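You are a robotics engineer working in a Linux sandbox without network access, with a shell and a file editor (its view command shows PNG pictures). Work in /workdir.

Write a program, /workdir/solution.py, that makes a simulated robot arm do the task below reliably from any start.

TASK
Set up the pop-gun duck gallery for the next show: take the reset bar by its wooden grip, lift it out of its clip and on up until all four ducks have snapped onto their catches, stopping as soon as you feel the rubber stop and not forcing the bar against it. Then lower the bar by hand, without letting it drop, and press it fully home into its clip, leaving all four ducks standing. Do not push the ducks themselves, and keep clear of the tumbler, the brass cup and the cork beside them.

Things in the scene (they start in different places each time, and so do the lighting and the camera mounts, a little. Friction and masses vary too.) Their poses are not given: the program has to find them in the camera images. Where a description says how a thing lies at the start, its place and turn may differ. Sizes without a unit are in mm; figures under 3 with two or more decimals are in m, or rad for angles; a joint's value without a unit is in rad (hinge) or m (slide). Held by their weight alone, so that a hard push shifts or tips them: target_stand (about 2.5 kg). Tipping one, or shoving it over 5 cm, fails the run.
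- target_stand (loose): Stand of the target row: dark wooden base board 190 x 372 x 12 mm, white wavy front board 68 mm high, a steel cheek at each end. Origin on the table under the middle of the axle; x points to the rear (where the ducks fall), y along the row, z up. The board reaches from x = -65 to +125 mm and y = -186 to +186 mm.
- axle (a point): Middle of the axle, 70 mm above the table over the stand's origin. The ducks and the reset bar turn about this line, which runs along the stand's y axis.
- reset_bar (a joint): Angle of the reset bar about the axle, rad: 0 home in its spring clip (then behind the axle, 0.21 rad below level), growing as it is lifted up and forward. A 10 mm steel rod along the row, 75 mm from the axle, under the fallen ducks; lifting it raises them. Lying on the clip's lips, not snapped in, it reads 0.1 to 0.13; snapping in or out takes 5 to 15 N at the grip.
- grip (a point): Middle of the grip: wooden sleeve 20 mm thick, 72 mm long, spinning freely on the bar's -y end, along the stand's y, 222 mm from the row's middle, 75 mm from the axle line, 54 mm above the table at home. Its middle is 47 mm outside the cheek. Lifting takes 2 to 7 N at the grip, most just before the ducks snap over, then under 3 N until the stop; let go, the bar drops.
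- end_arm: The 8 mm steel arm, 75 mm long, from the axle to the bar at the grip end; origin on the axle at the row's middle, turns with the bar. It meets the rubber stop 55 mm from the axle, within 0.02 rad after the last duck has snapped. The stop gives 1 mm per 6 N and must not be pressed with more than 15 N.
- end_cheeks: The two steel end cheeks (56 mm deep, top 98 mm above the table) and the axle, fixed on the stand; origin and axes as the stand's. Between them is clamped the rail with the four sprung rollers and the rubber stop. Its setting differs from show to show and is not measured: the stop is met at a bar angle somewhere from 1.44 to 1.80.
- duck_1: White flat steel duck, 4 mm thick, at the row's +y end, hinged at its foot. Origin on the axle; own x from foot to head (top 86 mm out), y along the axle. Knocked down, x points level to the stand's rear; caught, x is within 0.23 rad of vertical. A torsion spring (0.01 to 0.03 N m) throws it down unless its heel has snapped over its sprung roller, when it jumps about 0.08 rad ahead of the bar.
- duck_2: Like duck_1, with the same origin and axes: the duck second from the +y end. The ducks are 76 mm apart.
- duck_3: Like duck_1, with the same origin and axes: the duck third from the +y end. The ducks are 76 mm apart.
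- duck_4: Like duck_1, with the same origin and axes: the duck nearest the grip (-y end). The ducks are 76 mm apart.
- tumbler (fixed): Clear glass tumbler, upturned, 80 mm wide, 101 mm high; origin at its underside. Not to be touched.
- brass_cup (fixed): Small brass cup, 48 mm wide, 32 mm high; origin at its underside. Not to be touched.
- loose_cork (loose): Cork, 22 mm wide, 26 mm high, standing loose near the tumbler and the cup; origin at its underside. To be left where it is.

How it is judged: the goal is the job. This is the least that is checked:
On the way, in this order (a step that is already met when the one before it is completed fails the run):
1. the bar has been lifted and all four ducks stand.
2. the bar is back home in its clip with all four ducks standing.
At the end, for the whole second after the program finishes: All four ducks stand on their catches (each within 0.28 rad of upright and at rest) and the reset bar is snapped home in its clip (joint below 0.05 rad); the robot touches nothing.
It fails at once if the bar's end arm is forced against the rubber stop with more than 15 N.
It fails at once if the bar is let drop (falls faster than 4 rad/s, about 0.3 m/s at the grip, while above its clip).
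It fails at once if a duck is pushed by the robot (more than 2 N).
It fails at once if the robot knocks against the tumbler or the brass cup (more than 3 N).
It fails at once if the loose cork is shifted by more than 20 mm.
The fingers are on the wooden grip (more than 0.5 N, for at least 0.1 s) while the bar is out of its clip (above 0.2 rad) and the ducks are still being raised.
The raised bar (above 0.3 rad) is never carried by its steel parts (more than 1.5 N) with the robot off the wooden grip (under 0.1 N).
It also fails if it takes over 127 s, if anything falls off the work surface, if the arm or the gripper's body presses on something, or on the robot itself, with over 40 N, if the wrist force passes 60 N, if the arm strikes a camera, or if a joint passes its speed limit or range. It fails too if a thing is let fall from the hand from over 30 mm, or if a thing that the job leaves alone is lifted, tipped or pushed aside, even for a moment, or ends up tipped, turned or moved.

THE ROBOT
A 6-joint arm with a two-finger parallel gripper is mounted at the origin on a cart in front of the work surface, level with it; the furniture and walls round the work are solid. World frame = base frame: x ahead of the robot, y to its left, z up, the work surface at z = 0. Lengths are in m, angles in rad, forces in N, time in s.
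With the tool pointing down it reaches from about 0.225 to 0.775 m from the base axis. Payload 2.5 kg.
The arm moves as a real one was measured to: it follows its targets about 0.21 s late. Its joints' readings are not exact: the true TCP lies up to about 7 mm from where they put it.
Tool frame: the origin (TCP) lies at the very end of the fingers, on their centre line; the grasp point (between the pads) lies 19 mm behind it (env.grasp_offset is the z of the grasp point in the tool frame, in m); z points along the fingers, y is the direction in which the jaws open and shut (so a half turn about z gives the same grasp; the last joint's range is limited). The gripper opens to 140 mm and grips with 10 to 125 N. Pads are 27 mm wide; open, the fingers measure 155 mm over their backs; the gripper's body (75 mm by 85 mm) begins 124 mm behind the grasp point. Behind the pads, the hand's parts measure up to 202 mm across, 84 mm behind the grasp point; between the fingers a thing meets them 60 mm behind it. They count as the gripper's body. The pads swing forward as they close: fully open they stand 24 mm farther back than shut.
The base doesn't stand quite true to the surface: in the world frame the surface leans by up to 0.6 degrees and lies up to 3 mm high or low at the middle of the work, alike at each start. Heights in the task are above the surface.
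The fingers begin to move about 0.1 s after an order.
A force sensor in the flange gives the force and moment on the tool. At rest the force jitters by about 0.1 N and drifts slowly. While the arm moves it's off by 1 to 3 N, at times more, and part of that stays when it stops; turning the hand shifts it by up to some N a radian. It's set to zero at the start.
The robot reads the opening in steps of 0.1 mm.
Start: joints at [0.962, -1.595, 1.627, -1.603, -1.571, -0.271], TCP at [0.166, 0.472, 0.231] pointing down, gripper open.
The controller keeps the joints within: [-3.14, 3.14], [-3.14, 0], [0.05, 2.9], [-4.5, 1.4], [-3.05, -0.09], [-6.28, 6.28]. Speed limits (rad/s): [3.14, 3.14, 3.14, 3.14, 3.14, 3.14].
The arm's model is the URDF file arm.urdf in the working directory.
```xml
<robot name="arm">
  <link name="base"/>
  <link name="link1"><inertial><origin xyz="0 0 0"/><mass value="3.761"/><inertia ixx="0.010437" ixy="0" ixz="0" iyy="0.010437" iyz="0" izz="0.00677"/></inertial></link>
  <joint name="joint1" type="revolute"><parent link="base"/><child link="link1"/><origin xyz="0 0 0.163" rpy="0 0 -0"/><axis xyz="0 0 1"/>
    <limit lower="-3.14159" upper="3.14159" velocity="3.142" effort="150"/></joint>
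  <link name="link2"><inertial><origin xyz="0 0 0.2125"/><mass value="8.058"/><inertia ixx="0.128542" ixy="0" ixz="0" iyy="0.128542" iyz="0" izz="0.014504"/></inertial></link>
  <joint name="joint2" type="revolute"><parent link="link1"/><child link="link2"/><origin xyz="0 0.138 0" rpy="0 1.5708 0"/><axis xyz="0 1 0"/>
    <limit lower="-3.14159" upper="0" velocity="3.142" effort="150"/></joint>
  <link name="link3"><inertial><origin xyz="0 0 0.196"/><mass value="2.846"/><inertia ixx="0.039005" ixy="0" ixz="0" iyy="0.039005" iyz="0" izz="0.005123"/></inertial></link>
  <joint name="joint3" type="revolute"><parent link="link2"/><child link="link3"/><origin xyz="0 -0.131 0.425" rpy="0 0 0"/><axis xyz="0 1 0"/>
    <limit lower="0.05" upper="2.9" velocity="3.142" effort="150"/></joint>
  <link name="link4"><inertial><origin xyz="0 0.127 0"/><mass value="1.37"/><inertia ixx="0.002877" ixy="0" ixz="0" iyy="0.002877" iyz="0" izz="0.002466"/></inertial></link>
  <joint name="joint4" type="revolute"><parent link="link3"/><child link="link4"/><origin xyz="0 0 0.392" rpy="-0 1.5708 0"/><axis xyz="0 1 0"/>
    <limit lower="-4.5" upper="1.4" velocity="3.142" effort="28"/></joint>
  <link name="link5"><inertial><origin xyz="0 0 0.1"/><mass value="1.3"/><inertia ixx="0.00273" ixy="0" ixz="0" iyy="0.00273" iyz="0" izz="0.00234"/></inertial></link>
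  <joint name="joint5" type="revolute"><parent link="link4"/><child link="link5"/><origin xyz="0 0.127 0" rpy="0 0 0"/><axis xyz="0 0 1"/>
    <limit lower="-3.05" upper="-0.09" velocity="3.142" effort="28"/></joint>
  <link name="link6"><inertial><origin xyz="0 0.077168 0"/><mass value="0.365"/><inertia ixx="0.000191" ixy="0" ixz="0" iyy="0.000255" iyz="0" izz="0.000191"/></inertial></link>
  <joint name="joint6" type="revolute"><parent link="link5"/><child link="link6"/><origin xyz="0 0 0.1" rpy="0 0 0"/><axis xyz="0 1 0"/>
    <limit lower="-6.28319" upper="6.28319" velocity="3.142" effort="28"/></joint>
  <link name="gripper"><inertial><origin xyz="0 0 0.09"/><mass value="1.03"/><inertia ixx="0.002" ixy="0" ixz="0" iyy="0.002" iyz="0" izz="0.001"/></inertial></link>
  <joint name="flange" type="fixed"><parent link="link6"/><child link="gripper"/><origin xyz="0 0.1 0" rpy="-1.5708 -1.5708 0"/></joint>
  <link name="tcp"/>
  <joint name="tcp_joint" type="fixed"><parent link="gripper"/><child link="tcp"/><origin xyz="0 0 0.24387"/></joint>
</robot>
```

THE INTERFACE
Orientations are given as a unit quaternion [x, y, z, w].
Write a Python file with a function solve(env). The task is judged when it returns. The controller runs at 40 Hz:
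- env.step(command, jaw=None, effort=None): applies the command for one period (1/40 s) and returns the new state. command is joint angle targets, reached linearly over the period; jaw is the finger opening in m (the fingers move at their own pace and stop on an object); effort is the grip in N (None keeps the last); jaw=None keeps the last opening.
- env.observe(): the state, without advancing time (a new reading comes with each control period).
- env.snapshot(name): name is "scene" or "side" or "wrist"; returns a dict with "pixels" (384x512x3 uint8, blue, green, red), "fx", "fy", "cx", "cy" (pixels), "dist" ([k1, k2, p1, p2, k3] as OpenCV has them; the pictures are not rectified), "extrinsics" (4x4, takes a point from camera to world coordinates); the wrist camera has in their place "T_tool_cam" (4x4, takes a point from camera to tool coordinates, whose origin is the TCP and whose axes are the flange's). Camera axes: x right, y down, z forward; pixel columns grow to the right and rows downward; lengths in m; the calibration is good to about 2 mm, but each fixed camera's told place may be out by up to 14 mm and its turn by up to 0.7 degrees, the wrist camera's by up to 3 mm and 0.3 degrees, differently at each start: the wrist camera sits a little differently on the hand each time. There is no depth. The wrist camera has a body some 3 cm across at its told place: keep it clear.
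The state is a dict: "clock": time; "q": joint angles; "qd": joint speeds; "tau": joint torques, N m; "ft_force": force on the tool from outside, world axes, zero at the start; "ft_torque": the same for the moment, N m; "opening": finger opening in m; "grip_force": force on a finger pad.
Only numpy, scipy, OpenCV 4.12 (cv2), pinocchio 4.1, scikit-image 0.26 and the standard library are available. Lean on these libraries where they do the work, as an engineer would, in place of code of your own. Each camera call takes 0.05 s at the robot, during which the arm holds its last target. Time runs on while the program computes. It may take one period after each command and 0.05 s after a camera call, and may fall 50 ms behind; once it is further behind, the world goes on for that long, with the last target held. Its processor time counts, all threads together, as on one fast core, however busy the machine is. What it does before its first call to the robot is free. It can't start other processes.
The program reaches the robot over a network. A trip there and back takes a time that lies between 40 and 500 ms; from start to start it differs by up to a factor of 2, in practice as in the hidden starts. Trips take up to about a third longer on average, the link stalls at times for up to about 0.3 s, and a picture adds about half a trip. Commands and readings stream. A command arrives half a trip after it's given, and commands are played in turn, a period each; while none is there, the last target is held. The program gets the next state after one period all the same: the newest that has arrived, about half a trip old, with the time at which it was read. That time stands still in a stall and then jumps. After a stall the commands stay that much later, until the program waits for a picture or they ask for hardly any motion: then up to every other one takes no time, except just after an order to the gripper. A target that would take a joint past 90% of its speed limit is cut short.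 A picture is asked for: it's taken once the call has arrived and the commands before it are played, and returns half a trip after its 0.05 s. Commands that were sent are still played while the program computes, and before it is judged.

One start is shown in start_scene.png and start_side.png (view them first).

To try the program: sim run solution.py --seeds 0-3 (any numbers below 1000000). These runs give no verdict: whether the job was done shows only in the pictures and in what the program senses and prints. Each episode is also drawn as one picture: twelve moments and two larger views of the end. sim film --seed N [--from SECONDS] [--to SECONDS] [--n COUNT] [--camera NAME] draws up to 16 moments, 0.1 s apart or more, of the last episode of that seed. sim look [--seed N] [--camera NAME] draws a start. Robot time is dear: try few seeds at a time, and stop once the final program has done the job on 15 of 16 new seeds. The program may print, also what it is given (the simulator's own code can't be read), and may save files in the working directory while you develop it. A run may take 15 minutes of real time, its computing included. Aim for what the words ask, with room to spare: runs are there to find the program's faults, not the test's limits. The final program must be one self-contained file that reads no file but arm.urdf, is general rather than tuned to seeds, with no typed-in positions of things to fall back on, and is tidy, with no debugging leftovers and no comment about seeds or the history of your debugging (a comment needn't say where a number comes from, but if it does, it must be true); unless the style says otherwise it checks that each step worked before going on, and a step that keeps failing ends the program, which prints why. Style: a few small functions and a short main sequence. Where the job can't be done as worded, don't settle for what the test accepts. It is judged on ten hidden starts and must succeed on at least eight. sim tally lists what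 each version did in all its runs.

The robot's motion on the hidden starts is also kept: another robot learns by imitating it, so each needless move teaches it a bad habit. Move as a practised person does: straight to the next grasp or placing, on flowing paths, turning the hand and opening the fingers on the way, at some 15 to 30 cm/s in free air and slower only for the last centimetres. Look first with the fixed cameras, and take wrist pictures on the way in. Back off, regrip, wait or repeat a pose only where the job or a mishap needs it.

View /workdir/start_scene.png

View /workdir/start_side.png

```bash
cd /workdir; ls -la; sim --help; sim run --help; sim look --help; sim film --help; nproc
```

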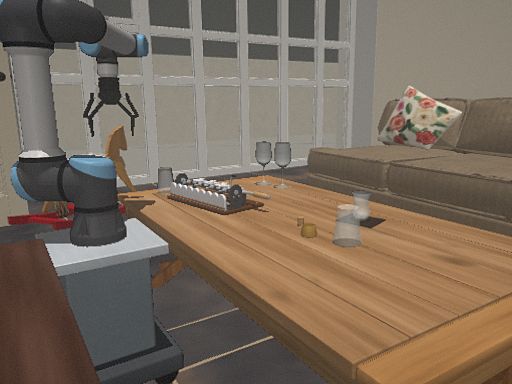

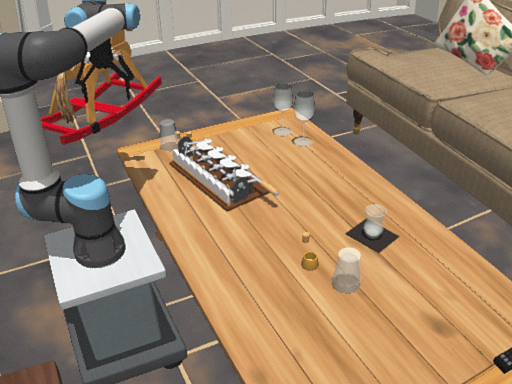

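```text
total 688
drwxr-xr-x  3 agent agent   4096 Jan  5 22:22 .
drwxr-xr-x 23 root  root    4096 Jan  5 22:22 ..
-rw-r--r--  1 agent agent   2854 Jan  1  1970 arm.urdf
drwxr-xr-x  2 agent agent   4096 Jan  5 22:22 pics
-rw-r--r--  1 agent agent 334738 Jan  1  1970 start_scene.png
-rw-r--r--  1 agent agent 348484 Jan  1  1970 start_side.png
usage: sim [-h] {run,look,film,tally} ...

positional arguments:
  {run,look,film,tally}

options:
  -h, --help            show this help message and exit
usage: sim run [-h] [--seeds SEEDS] [--film] program

positional arguments:
  program

options:
  -h, --help     show this help message and exit
  --seeds SEEDS
  --film
usage: sim look [-h] [--seed SEED] [--camera CAMERA]

options:
  -h, --help       show this help message and exit
  --seed SEED
  --camera CAMERA
usage: sim film [-h] [--seed SEED] [--from START] [--to STOP] [--n N]
                [--camera CAMERA]

options:
  -h, --help       show this help message and exit
  --seed SEED
  --from START
  --to STOP
  --n N
  --camera CAMERA
4
```

```bash
cd /workdir; for s in 1 2 3; do sim look --seed $s; done; sim look --seed 1 --camera wrist; ls pics
mkdir -p data; cat > cap.py <<'E'
import pickle,time,numpy as np
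def solve(env):
    s=env.observe(); d={'s':s}
    for n in ('scene','side','wrist'):
        d[n]=env.snapshot(n); print(n,env.observe()['clock'])
    print({n:{k:v for k,v in d[n].items() if k!='pixels'} for n in ('scene','side','wrist')}, s, env.grasp_offset, [a for a in dir(env) if a[0]!='_'])
    pickle.dump(d,open('data/start_%d.pkl'%int(d['side']['pixels'].sum()),'wb'))
E
sim run cap.py --seeds 0; ls data pics
```

```text
picture: /workdir/pics/look_1.png
picture: /workdir/pics/look_2.png
picture: /workdir/pics/look_3.png
picture: /workdir/pics/look_4.png
look_1.png
look_2.png
look_3.png
look_4.png
seed 0: ran (2.99 s)
  peaks (forces smoothed over 0.04 s; joint_speed as a share of its limit): {'wrist_N': 0.02, 'joint_speed': 0.0}
  printed:
    scene 0.4
    side 0.9583
    wrist 1.5
    {'scene': {'fx': 419.50761806786824, 'fy': 419.50761806786824, 'cx': 260.7414375696686, 'cy': 188.76022446601138, 'dist': array([0.03065319, 0.        , 0.        , 0.        , 0.        ]), 'extrinsics': array([[ 0.83875601, -0.13675446,  0.52705462, -0.24204369],
           [-0.54363526, -0.15555419,  0.82478094, -1.2314052 ],
           [-0.03080692, -0.97831545, -0.20481656,  0.36446877],
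           [ 0.        ,  0.        ,  0.        ,  1.        ]])}, 'side': {'fx': 515.1239680377653, 'fy': 515.1239680377653, 'cx': 257.9096376317704, 'cy': 191.96398552485513, 'dist': array([-0.22371558,  0.        ,  0.        ,  0.        ,  0.        ]), 'extrinsics': array([[ 0.87976535, -0.28037846,  0.38392817, -0.10645026],
           [-0.47500257, -0.48505946,  0.7342274 , -1.21019347],
           [-0.01963356, -0.8283147 , -0.559919  ,  0.93061432],
           [ 0.        ,  0.        ,  0.        ,  1.        ]])}, 'wrist': {'fx': 306.1514920569283, 'fy': 306.1514920569283, 'cx': 255.5868884585492, 'cy': 191.18527320647067, 'dist': array([-0.03169226,  0.        ,  0.        ,  0.        ,  0.        ]), 'T_tool_cam': array([[-8.60953431e-04, -9.80276849e-01, -1.97627319e-01,
             6.69931650e-02],
           [ 9.99999453e-01, -7.26690409e-04, -7.51895921e-04,
            -1.48077436e-02],
           [ 5.93452287e-04, -1.97627859e-01,  9.80276939e-01,
            -2.23929807e-01],
           [ 0.00000000e+00,  0.00000000e+00,  0.00000000e+00,
             1.00000000e+00]])}} {'clock': 0.0, 'q': array([ 0.961692, -1.5945  ,  1.627212, -1.6035  , -1.5708  , -0.27132 ]), 'qd': array([ 0.00101739, -0.0005547 , -0.0021797 , -0.00118617, -0.00163827,
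           -0.00026843]), 'tau': array([ 2.63459396e-01, -2.32013279e+01, -2.36639239e+01, -2.60981348e+00,
            8.33066995e-03,  2.66430153e-03]), 'ft_force': array([0., 0., 0.]), 'ft_torque': array([-3.91307834e-05, -5.50582624e-04,  3.33053155e-04]), 'grip_force': 0.0, 'opening': 0.140032} -0.0188 ['IKError', 'grasp_offset', 'observe', 'snapshot', 'step']
1 run
data:
start_70134997.pkl

pics:
look_1.png
look_2.png
look_3.png
look_4.png
```

View /workdir/pics/look_1.png

View /workdir/pics/look_2.png

View /workdir/pics/look_3.png

View /workdir/pics/look_4.png

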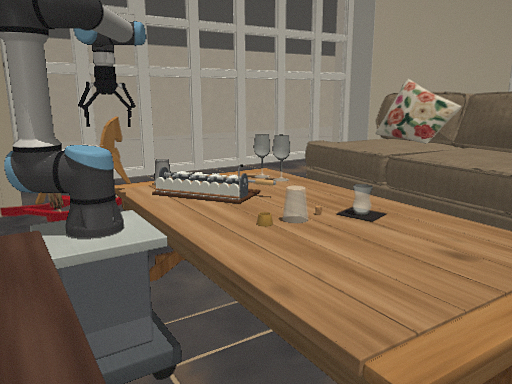

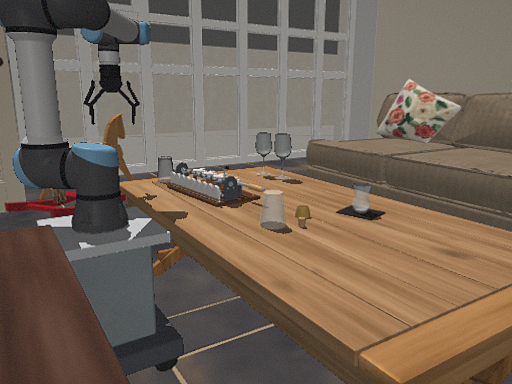

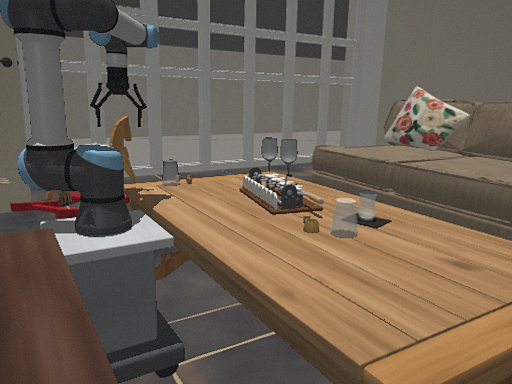

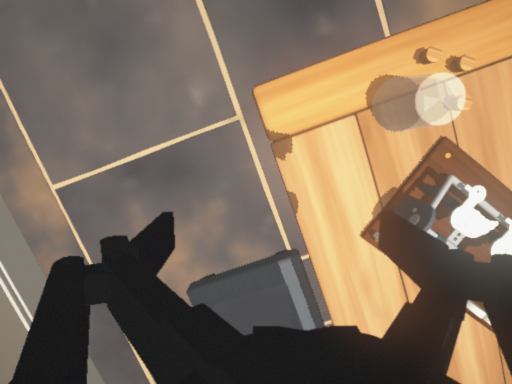

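```bash
cd /workdir; mv data/start_70134997.pkl data/s0.pkl
cat > cap.py <<'E'
import pickle,time,numpy as np
def solve(env):
    s=env.observe(); d={'s':s}
    for n in ('side','scene'):
        d[n]=env.snapshot(n); print(n,env.observe()['clock'])
    pickle.dump(d,open('data/last.pkl','wb'))
E
for s in 1 2 3 4 5 6 7; do sim run cap.py --seeds $s | tr '\n' ' '; echo; mv data/last.pkl data/s$s.pkl; done
python3 -c "
import pickle,cv2,numpy as np
ims=[cv2.resize(pickle.load(open(f'data/s{i}.pkl','rb'))['side']['pixels'][80:320,100:420],None,fx=2,fy=2,interpolation=cv2.INTER_CUBIC) for i in range(8)]
cv2.imwrite('pics/m.png',np.vstack([np.hstack(ims[i:i+2]) for i in (0,2,4,6)]))"
```

View /workdir/pics/m.png

```text
seed 1: ran (2.48 s)   peaks (forces smoothed over 0.04 s; joint_speed as a share of its limit): {'wrist_N': 0.02, 'joint_speed': 0.0}   printed:     side 0.4     scene 0.9917 1 run 
seed 2: ran (2.38 s)   peaks (forces smoothed over 0.04 s; joint_speed as a share of its limit): {'wrist_N': 0.02, 'joint_speed': 0.0}   printed:     side 0.3667     scene 0.9167 1 run 
seed 3: ran (2.19 s)   peaks (forces smoothed over 0.04 s; joint_speed as a share of its limit): {'wrist_N': 0.02, 'joint_speed': 0.0}   printed:     side 0.3167     scene 0.7583 1 run 
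seed 4: ran (2.02 s)   peaks (forces smoothed over 0.04 s; joint_speed as a share of its limit): {'wrist_N': 0.02, 'joint_speed': 0.0}   printed:     side 0.25     scene 0.625 1 run 
seed 5: ran (1.96 s)   peaks (forces smoothed over 0.04 s; joint_speed as a share of its limit): {'wrist_N': 0.02, 'joint_speed': 0.0}   printed:     side 0.2417     scene 0.5583 1 run 
seed 6: ran (2.32 s)   peaks (forces smoothed over 0.04 s; joint_speed as a share of its limit): {'wrist_N': 0.02, 'joint_speed': 0.0}   printed:     side 0.35     scene 0.8667 1 run 
seed 7: ran (2.09 s)   peaks (forces smoothed over 0.04 s; joint_speed as a share of its limit): {'wrist_N': 0.02, 'joint_speed': 0.0}   printed:     side 0.2833     scene 0.6833 1 run
```

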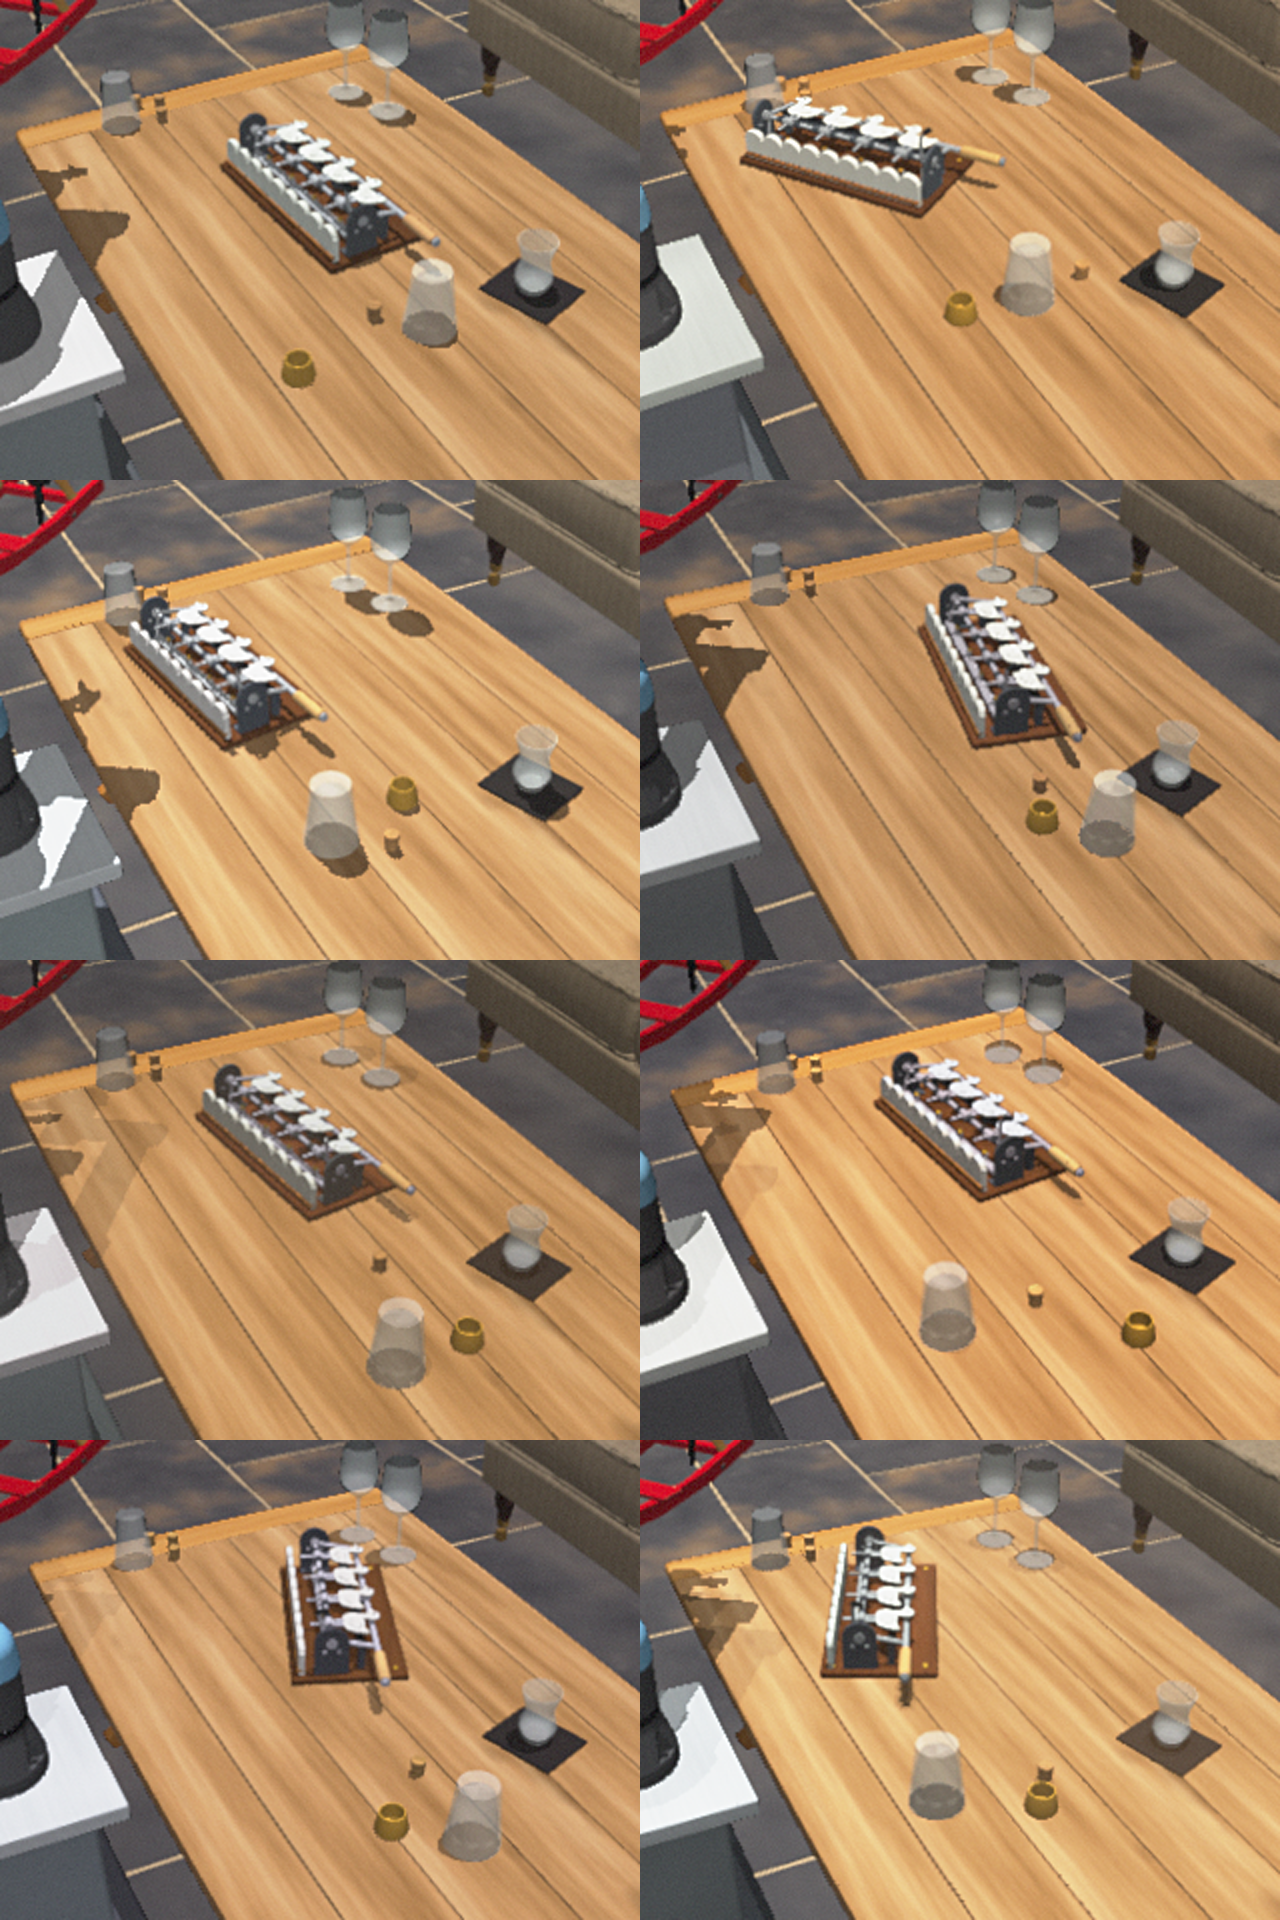

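```bash
cd /workdir; cat > lib.py <<'E'
import pickle,numpy as np,cv2,pinocchio as pin
from scipy.spatial.transform import Rotation as Rot
M=pin.buildModelFromUrdf('arm.urdf');D=M.createData();TCP=M.getFrameId('tcp')
def fk(q):
    pin.framesForwardKinematics(M,D,np.asarray(q));return D.oMf[TCP].homogeneous.copy()
def ik(p,R,q):
    q=q.copy()
    for _ in range(30):
        T=fk(q);e=np.r_[p-T[:3,3],pin.log3(R@T[:3,:3].T)]
        if np.abs(e).max()<1e-7:break
        q+=np.linalg.solve(pin.computeFrameJacobian(M,D,q,TCP,pin.LOCAL_WORLD_ALIGNED),e)
    return q
def Rz(a): return Rot.from_rotvec([0,0,a]).as_matrix()
def down(yaw): return Rz(yaw)@np.array([[0,1,0],[1,0,0],[0,0,-1.]])
def K(c): return np.array([[c['fx'],0,c['cx']],[0,c['fy'],c['cy']],[0,0,1]])
def back(c,T,uv,z):
    n=cv2.undistortPoints(np.array(uv,float).reshape(-1,1,2),K(c),c['dist']).reshape(-1,2)
    d=np.c_[n,np.ones(len(n))]@T[:3,:3].T
    return T[:3,3]+d*((z-T[2,3])/d[:,2])[:,None]
E
python3 -c "
from lib import *
d=pickle.load(open('data/s0.pkl','rb'));c=d['side']
p=back(c,c['extrinsics'],[(266.5,215.5),(211,165.5)],0);y=p[1]-p[0];yaw=np.arctan2(-y[0],y[1]);print(np.linalg.norm(y),yaw,p.mean(0)+Rz(yaw)@[.065,0,0]);print(fk(d['s']['q']))"
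```

```text
0.35433635434694066 0.07358059206999643 [0.54560728 0.06683951 0.        ]
[[ 3.31393973e-01  9.43492467e-01 -2.48889918e-06  1.65704450e-01]
 [ 9.43492466e-01 -3.31393973e-01 -1.61733885e-05  4.71747168e-01]
 [-1.60842764e-05  3.01150586e-06 -1.00000000e+00  2.31186823e-01]
 [ 0.00000000e+00  0.00000000e+00  0.00000000e+00  1.00000000e+00]]
```

```bash
cd /workdir; (cat lib.py; cat <<'E'
def solve(env):
    s=env.observe(); q=s['q'].copy(); out=[]; log=[]
    o=np.array([.5456,.067,0]);yaw=.07;R=Rz(yaw)
    def go(p,T,jaw):
        nonlocal q
        q1=ik(o+R@p,down(yaw),q);n=int(T*40)
        for i in range(n+24):
            u=min(1,(i+1)/n);u=u**3*(10-15*u+6*u*u)
            c=q+(q1-q)*u;s=env.step(c,jaw=jaw);log.append((c,s))
        q=q1
        c=env.snapshot('wrist');out.append((c,env.observe()))
    go([.03,-.05,.23],2.5,.05)
    go([.073,-.222,.17],1.5,.05)
    go([.073,-.222,.10],1,.05)
    go([.0,-.222,.13],1,.02)
    pickle.dump((out,log),open('data/survey.pkl','wb'))
E
) > survey.py; sim run survey.py --seeds 0
python3 -c "
from lib import *
o,l=pickle.load(open('data/survey.pkl','rb'))
ims=[cv2.resize(c['pixels'],None,fx=2,fy=2,interpolation=cv2.INTER_CUBIC) for c,s in o]
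cv2.imwrite('pics/m.png',np.vstack([np.hstack(ims[i:i+2]) for i in (0,2)]))
np.set_printoptions(precision=2,suppress=True,linewidth=150)
for c,s in l[::5]: print('%.3f'%s['clock'],fk(c)[:3,3]*1e3,fk(s['q'])[:3,3]*1e3,s['ft_force'],s['opening'])
"; python3 -c "import matplotlib"
```

View /workdir/pics/m.png

```text
seed 0: ran (11.93 s)
  peaks (forces smoothed over 0.04 s; joint_speed as a share of its limit): {'wrist_N': 0.94, 'joint_speed': 0.36}
seed 0 drawn, picture: /workdir/pics/film_9_0.png
1 run
0.000 [165.71 471.75 231.19] [165.7  471.75 231.19] [0. 0. 0.] 0.140032
0.000 [166.88 471.5  231.2 ] [165.7  471.75 231.19] [0. 0. 0.] 0.140032
0.108 [172.37 470.3  231.26] [165.7  471.75 231.19] [-0.07  0.12 -0.  ] 0.140032
0.225 [184.57 467.4  231.39] [165.7  471.76 231.19] [ 0.19  0.02 -0.15] 0.140032
0.350 [204.73 461.89 231.6 ] [165.8  471.73 231.2 ] [-0.08  0.2  -0.21] 0.123904
0.475 [233.09 452.58 231.85] [166.98 471.48 231.22] [-0.52 -0.24 -1.25] 0.09267199999999999
0.617 [268.89 438.07 232.13] [172.5  470.27 231.29] [-1.22  0.24 -0.65] 0.057215999999999996
0.725 [310.48 417.04 232.38] [181.69 468.11 231.4 ] [-1.57  0.33 -0.74] 0.050047999999999995
0.850 [355.42 388.56 232.55] [199.04 463.54 231.56] [-0.92 -0.18  0.06] 0.050047999999999995
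0.992 [400.86 352.47 232.62] [228.19 454.34 231.79] [-1.17  1.37 -0.94] 0.050047999999999995
1.108 [443.87 309.66 232.55] [259.36 442.27 232.09] [-1.54  1.57 -1.19] 0.050047999999999995
1.242 [481.94 262.05 232.34] [298.74 423.49 232.32] [-2.92  1.93 -0.21] 0.050047999999999995
1.350 [513.38 212.41 232.02] [334.3  402.79 232.5 ] [-2.39  1.68 -1.66] 0.050047999999999995
1.483 [537.52 163.92 231.62] [381.18 369.16 232.6 ] [-1.63  1.44 -0.07] 0.050047999999999995
1.592 [554.71 119.72 231.18] [418.98 335.66 232.58] [-2.25  2.45  0.27] 0.050047999999999995
1.742 [566.01  82.42 230.78] [467.   282.14 232.39] [-0.65  1.52 -0.23] 0.050047999999999995
1.858 [572.84  53.74 230.44] [498.68 237.15 232.13] [-1.08  0.02 -0.46] 0.050047999999999995
1.983 [576.59  34.32 230.2 ] [525.97 188.68 231.76] [-1.81  0.09 -0.58] 0.050047999999999995
2.108 [578.36  23.58 230.06] [546.23 142.98 231.34] [-2.13  0.77 -0.48] 0.050047999999999995
2.217 [578.96  19.64 230.01] [558.38 108.59 231.01] [-4.16 -0.76 -0.53] 0.050047999999999995
2.358 [579.02  19.22 230.  ] [568.74  71.72 230.58] [-3.56  0.25 -1.02] 0.050047999999999995
2.483 [579.02  19.22 230.  ] [574.07  47.72 230.29] [-3.17 -0.66 -1.17] 0.050047999999999995
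2.600 [579.02  19.22 230.  ] [576.81  32.96 230.12] [-3.21 -0.29 -0.69] 0.050047999999999995
2.733 [579.02  19.22 230.  ] [578.29  23.99 230.02] [-3.27  0.12 -1.15] 0.050047999999999995
2.867 [579.02  19.22 230.  ] [578.8   20.65 229.98] [-3.73 -0.05 -0.13] 0.050047999999999995
3.550 [579.05  19.17 229.98] [579.02  19.22 230.  ] [-2.61  0.63 -0.23] 0.050047999999999995
3.667 [580.08  17.19 229.3 ] [579.03  19.22 230.01] [-2.63  0.69 -0.46] 0.050047999999999995
3.783 [583.61  10.27 226.91] [579.03  19.21 230.  ] [-2.78  0.44 -0.47] 0.050047999999999995
3.917 [589.95  -2.88 222.36] [579.03  19.21 230.  ] [-2.78  0.76 -0.56] 0.050047999999999995
4.050 [598.43 -22.1  215.67] [579.19  18.92 229.91] [-3.01  1.16 -0.41] 0.050047999999999995
4.167 [607.74 -46.   207.28] [580.22  17.02 229.29] [-3.62  1.21 -0.17] 0.050047999999999995
4.300 [616.48 -72.25 197.98] [583.44  10.74 227.14] [-3.16  0.95 -0.62] 0.050047999999999995
4.425 [623.62 -97.95 188.78] [588.87  -0.39 223.29] [-3.8   1.54  0.05] 0.050047999999999995
4.525 [ 628.71 -120.14  180.73] [594.82 -13.49 218.76] [-3.4   1.37  0.4 ] 0.050047999999999995
4.658 [ 631.84 -136.48  174.75] [603.8  -35.32 211.09] [-3.34  0.62 -0.25] 0.050047999999999995
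4.792 [ 633.41 -145.88  171.28] [612.86 -60.66 202.13] [-4.19  0.86 -0.71] 0.050047999999999995
4.925 [ 633.92 -149.14  170.08] [620.79 -87.17 192.61] [-2.92  1.19 -0.11] 0.050047999999999995
5.050 [ 633.95 -149.35  170.  ] [ 626.43 -109.89  184.38] [-3.12 -0.1  -0.39] 0.050047999999999995
5.175 [ 633.95 -149.35  170.  ] [ 630.2  -127.97  177.78] [-4.13 -1.03 -0.08] 0.050047999999999995
5.292 [ 633.95 -149.35  170.  ] [ 632.24 -139.34  173.61] [-2.9  -0.   -0.44] 0.050047999999999995
5.417 [ 633.95 -149.35  170.  ] [ 633.31 -145.78  171.23] [-3.6   0.29 -0.42] 0.050047999999999995
5.533 [ 633.95 -149.35  170.  ] [ 633.71 -148.12  170.41] [-3.13 -0.07 -0.41] 0.050047999999999995
6.217 [ 633.97 -149.36  169.73] [ 633.95 -149.34  169.99] [-3.34  0.47 -0.34] 0.050047999999999995
6.342 [ 634.22 -149.48  165.9 ] [ 633.95 -149.35  170.  ] [-3.11  0.46 -0.48] 0.050047999999999995
6.475 [ 634.75 -149.73  156.03] [ 633.95 -149.36  170.  ] [-3.32  0.81 -0.1 ] 0.050047999999999995
6.600 [ 635.16 -149.92  141.31] [ 633.95 -149.36  169.98] [-3.2   0.39 -0.21] 0.050047999999999995
6.733 [ 635.11 -149.89  125.08] [ 634.03 -149.39  169.29] [-3.07  0.6  -0.03] 0.050047999999999995
6.850 [ 634.63 -149.67  111.28] [ 634.27 -149.49  166.26] [-3.12  0.65  0.33] 0.050047999999999995
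6.983 [ 634.14 -149.44  102.79] [ 634.76 -149.73  158.17] [-3.78  0.46  0.65] 0.050047999999999995
7.108 [ 633.95 -149.35  100.08] [ 635.17 -149.92  145.91] [-3.77  0.87  0.92] 0.050047999999999995
7.225 [ 633.95 -149.35  100.  ] [ 635.22 -149.94  132.19] [-2.98  0.18 -0.01] 0.050047999999999995
7.350 [ 633.95 -149.35  100.  ] [ 634.86 -149.78  118.3 ] [-2.8   0.02  0.43] 0.050047999999999995
7.475 [ 633.95 -149.35  100.  ] [ 634.38 -149.55  108.18] [-2.61  0.26 -0.46] 0.050047999999999995
7.592 [ 633.95 -149.35  100.  ] [ 634.12 -149.43  103.16] [-2.8   0.71 -0.28] 0.050047999999999995
7.725 [ 633.95 -149.35  100.  ] [ 633.97 -149.37  100.9 ] [-2.96  0.78 -0.36] 0.050047999999999995
8.400 [ 633.34 -149.44  100.31] [ 633.95 -149.36  100.01] [-2.53  0.58  0.13] 0.050047999999999995
8.533 [ 628.29 -150.13  102.84] [ 633.95 -149.36   99.99] [-2.57  0.84  0.31] 0.050047999999999995
8.658 [ 617.04 -151.49  108.23] [ 633.95 -149.35  100.  ] [-2.62  0.72  0.03] 0.050047999999999995
8.767 [ 601.21 -152.95  115.22] [ 633.93 -149.35  100.01] [-2.38  0.67 -0.04] 0.044031999999999995
8.900 [ 584.45 -153.96  121.91] [ 632.92 -149.48  100.47] [-2.59  0.41 -0.38] 0.020096
9.025 [ 570.81 -154.37  126.81] [ 628.74 -150.01  102.42] [-3.18 -0.49 -0.44] 0.019968
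9.150 [ 563.09 -154.45  129.37] [ 619.77 -151.14  106.78] [-1.95  0.74 -0.24] 0.019968
9.258 [ 561.14 -154.46  130.  ] [ 609.01 -152.28  111.79] [-2.63  0.19  0.45] 0.019968
9.392 [ 561.13 -154.46  130.  ] [ 593.64 -153.48  118.31] [-3.87  0.26 -0.28] 0.019968
9.533 [ 561.13 -154.46  130.  ] [ 578.01 -154.22  124.36] [-2.61 -0.08 -0.34] 0.019968
9.650 [ 561.13 -154.46  130.  ] [ 568.9  -154.44  127.6 ] [-3.36 -1.05  0.26] 0.019968
9.775 [ 561.13 -154.46  130.  ] [ 563.93 -154.52  129.31] [-3.17 -0.49 -0.08] 0.019968
9.908 [ 561.13 -154.46  130.  ] [ 561.94 -154.47  129.8 ] [-2.96 -0.22  0.5 ] 0.019968
Traceback (most recent call last):
  File "<string>", line 1, in <module>
    import matplotlib
ModuleNotFoundError: No module named 'matplotlib'
```

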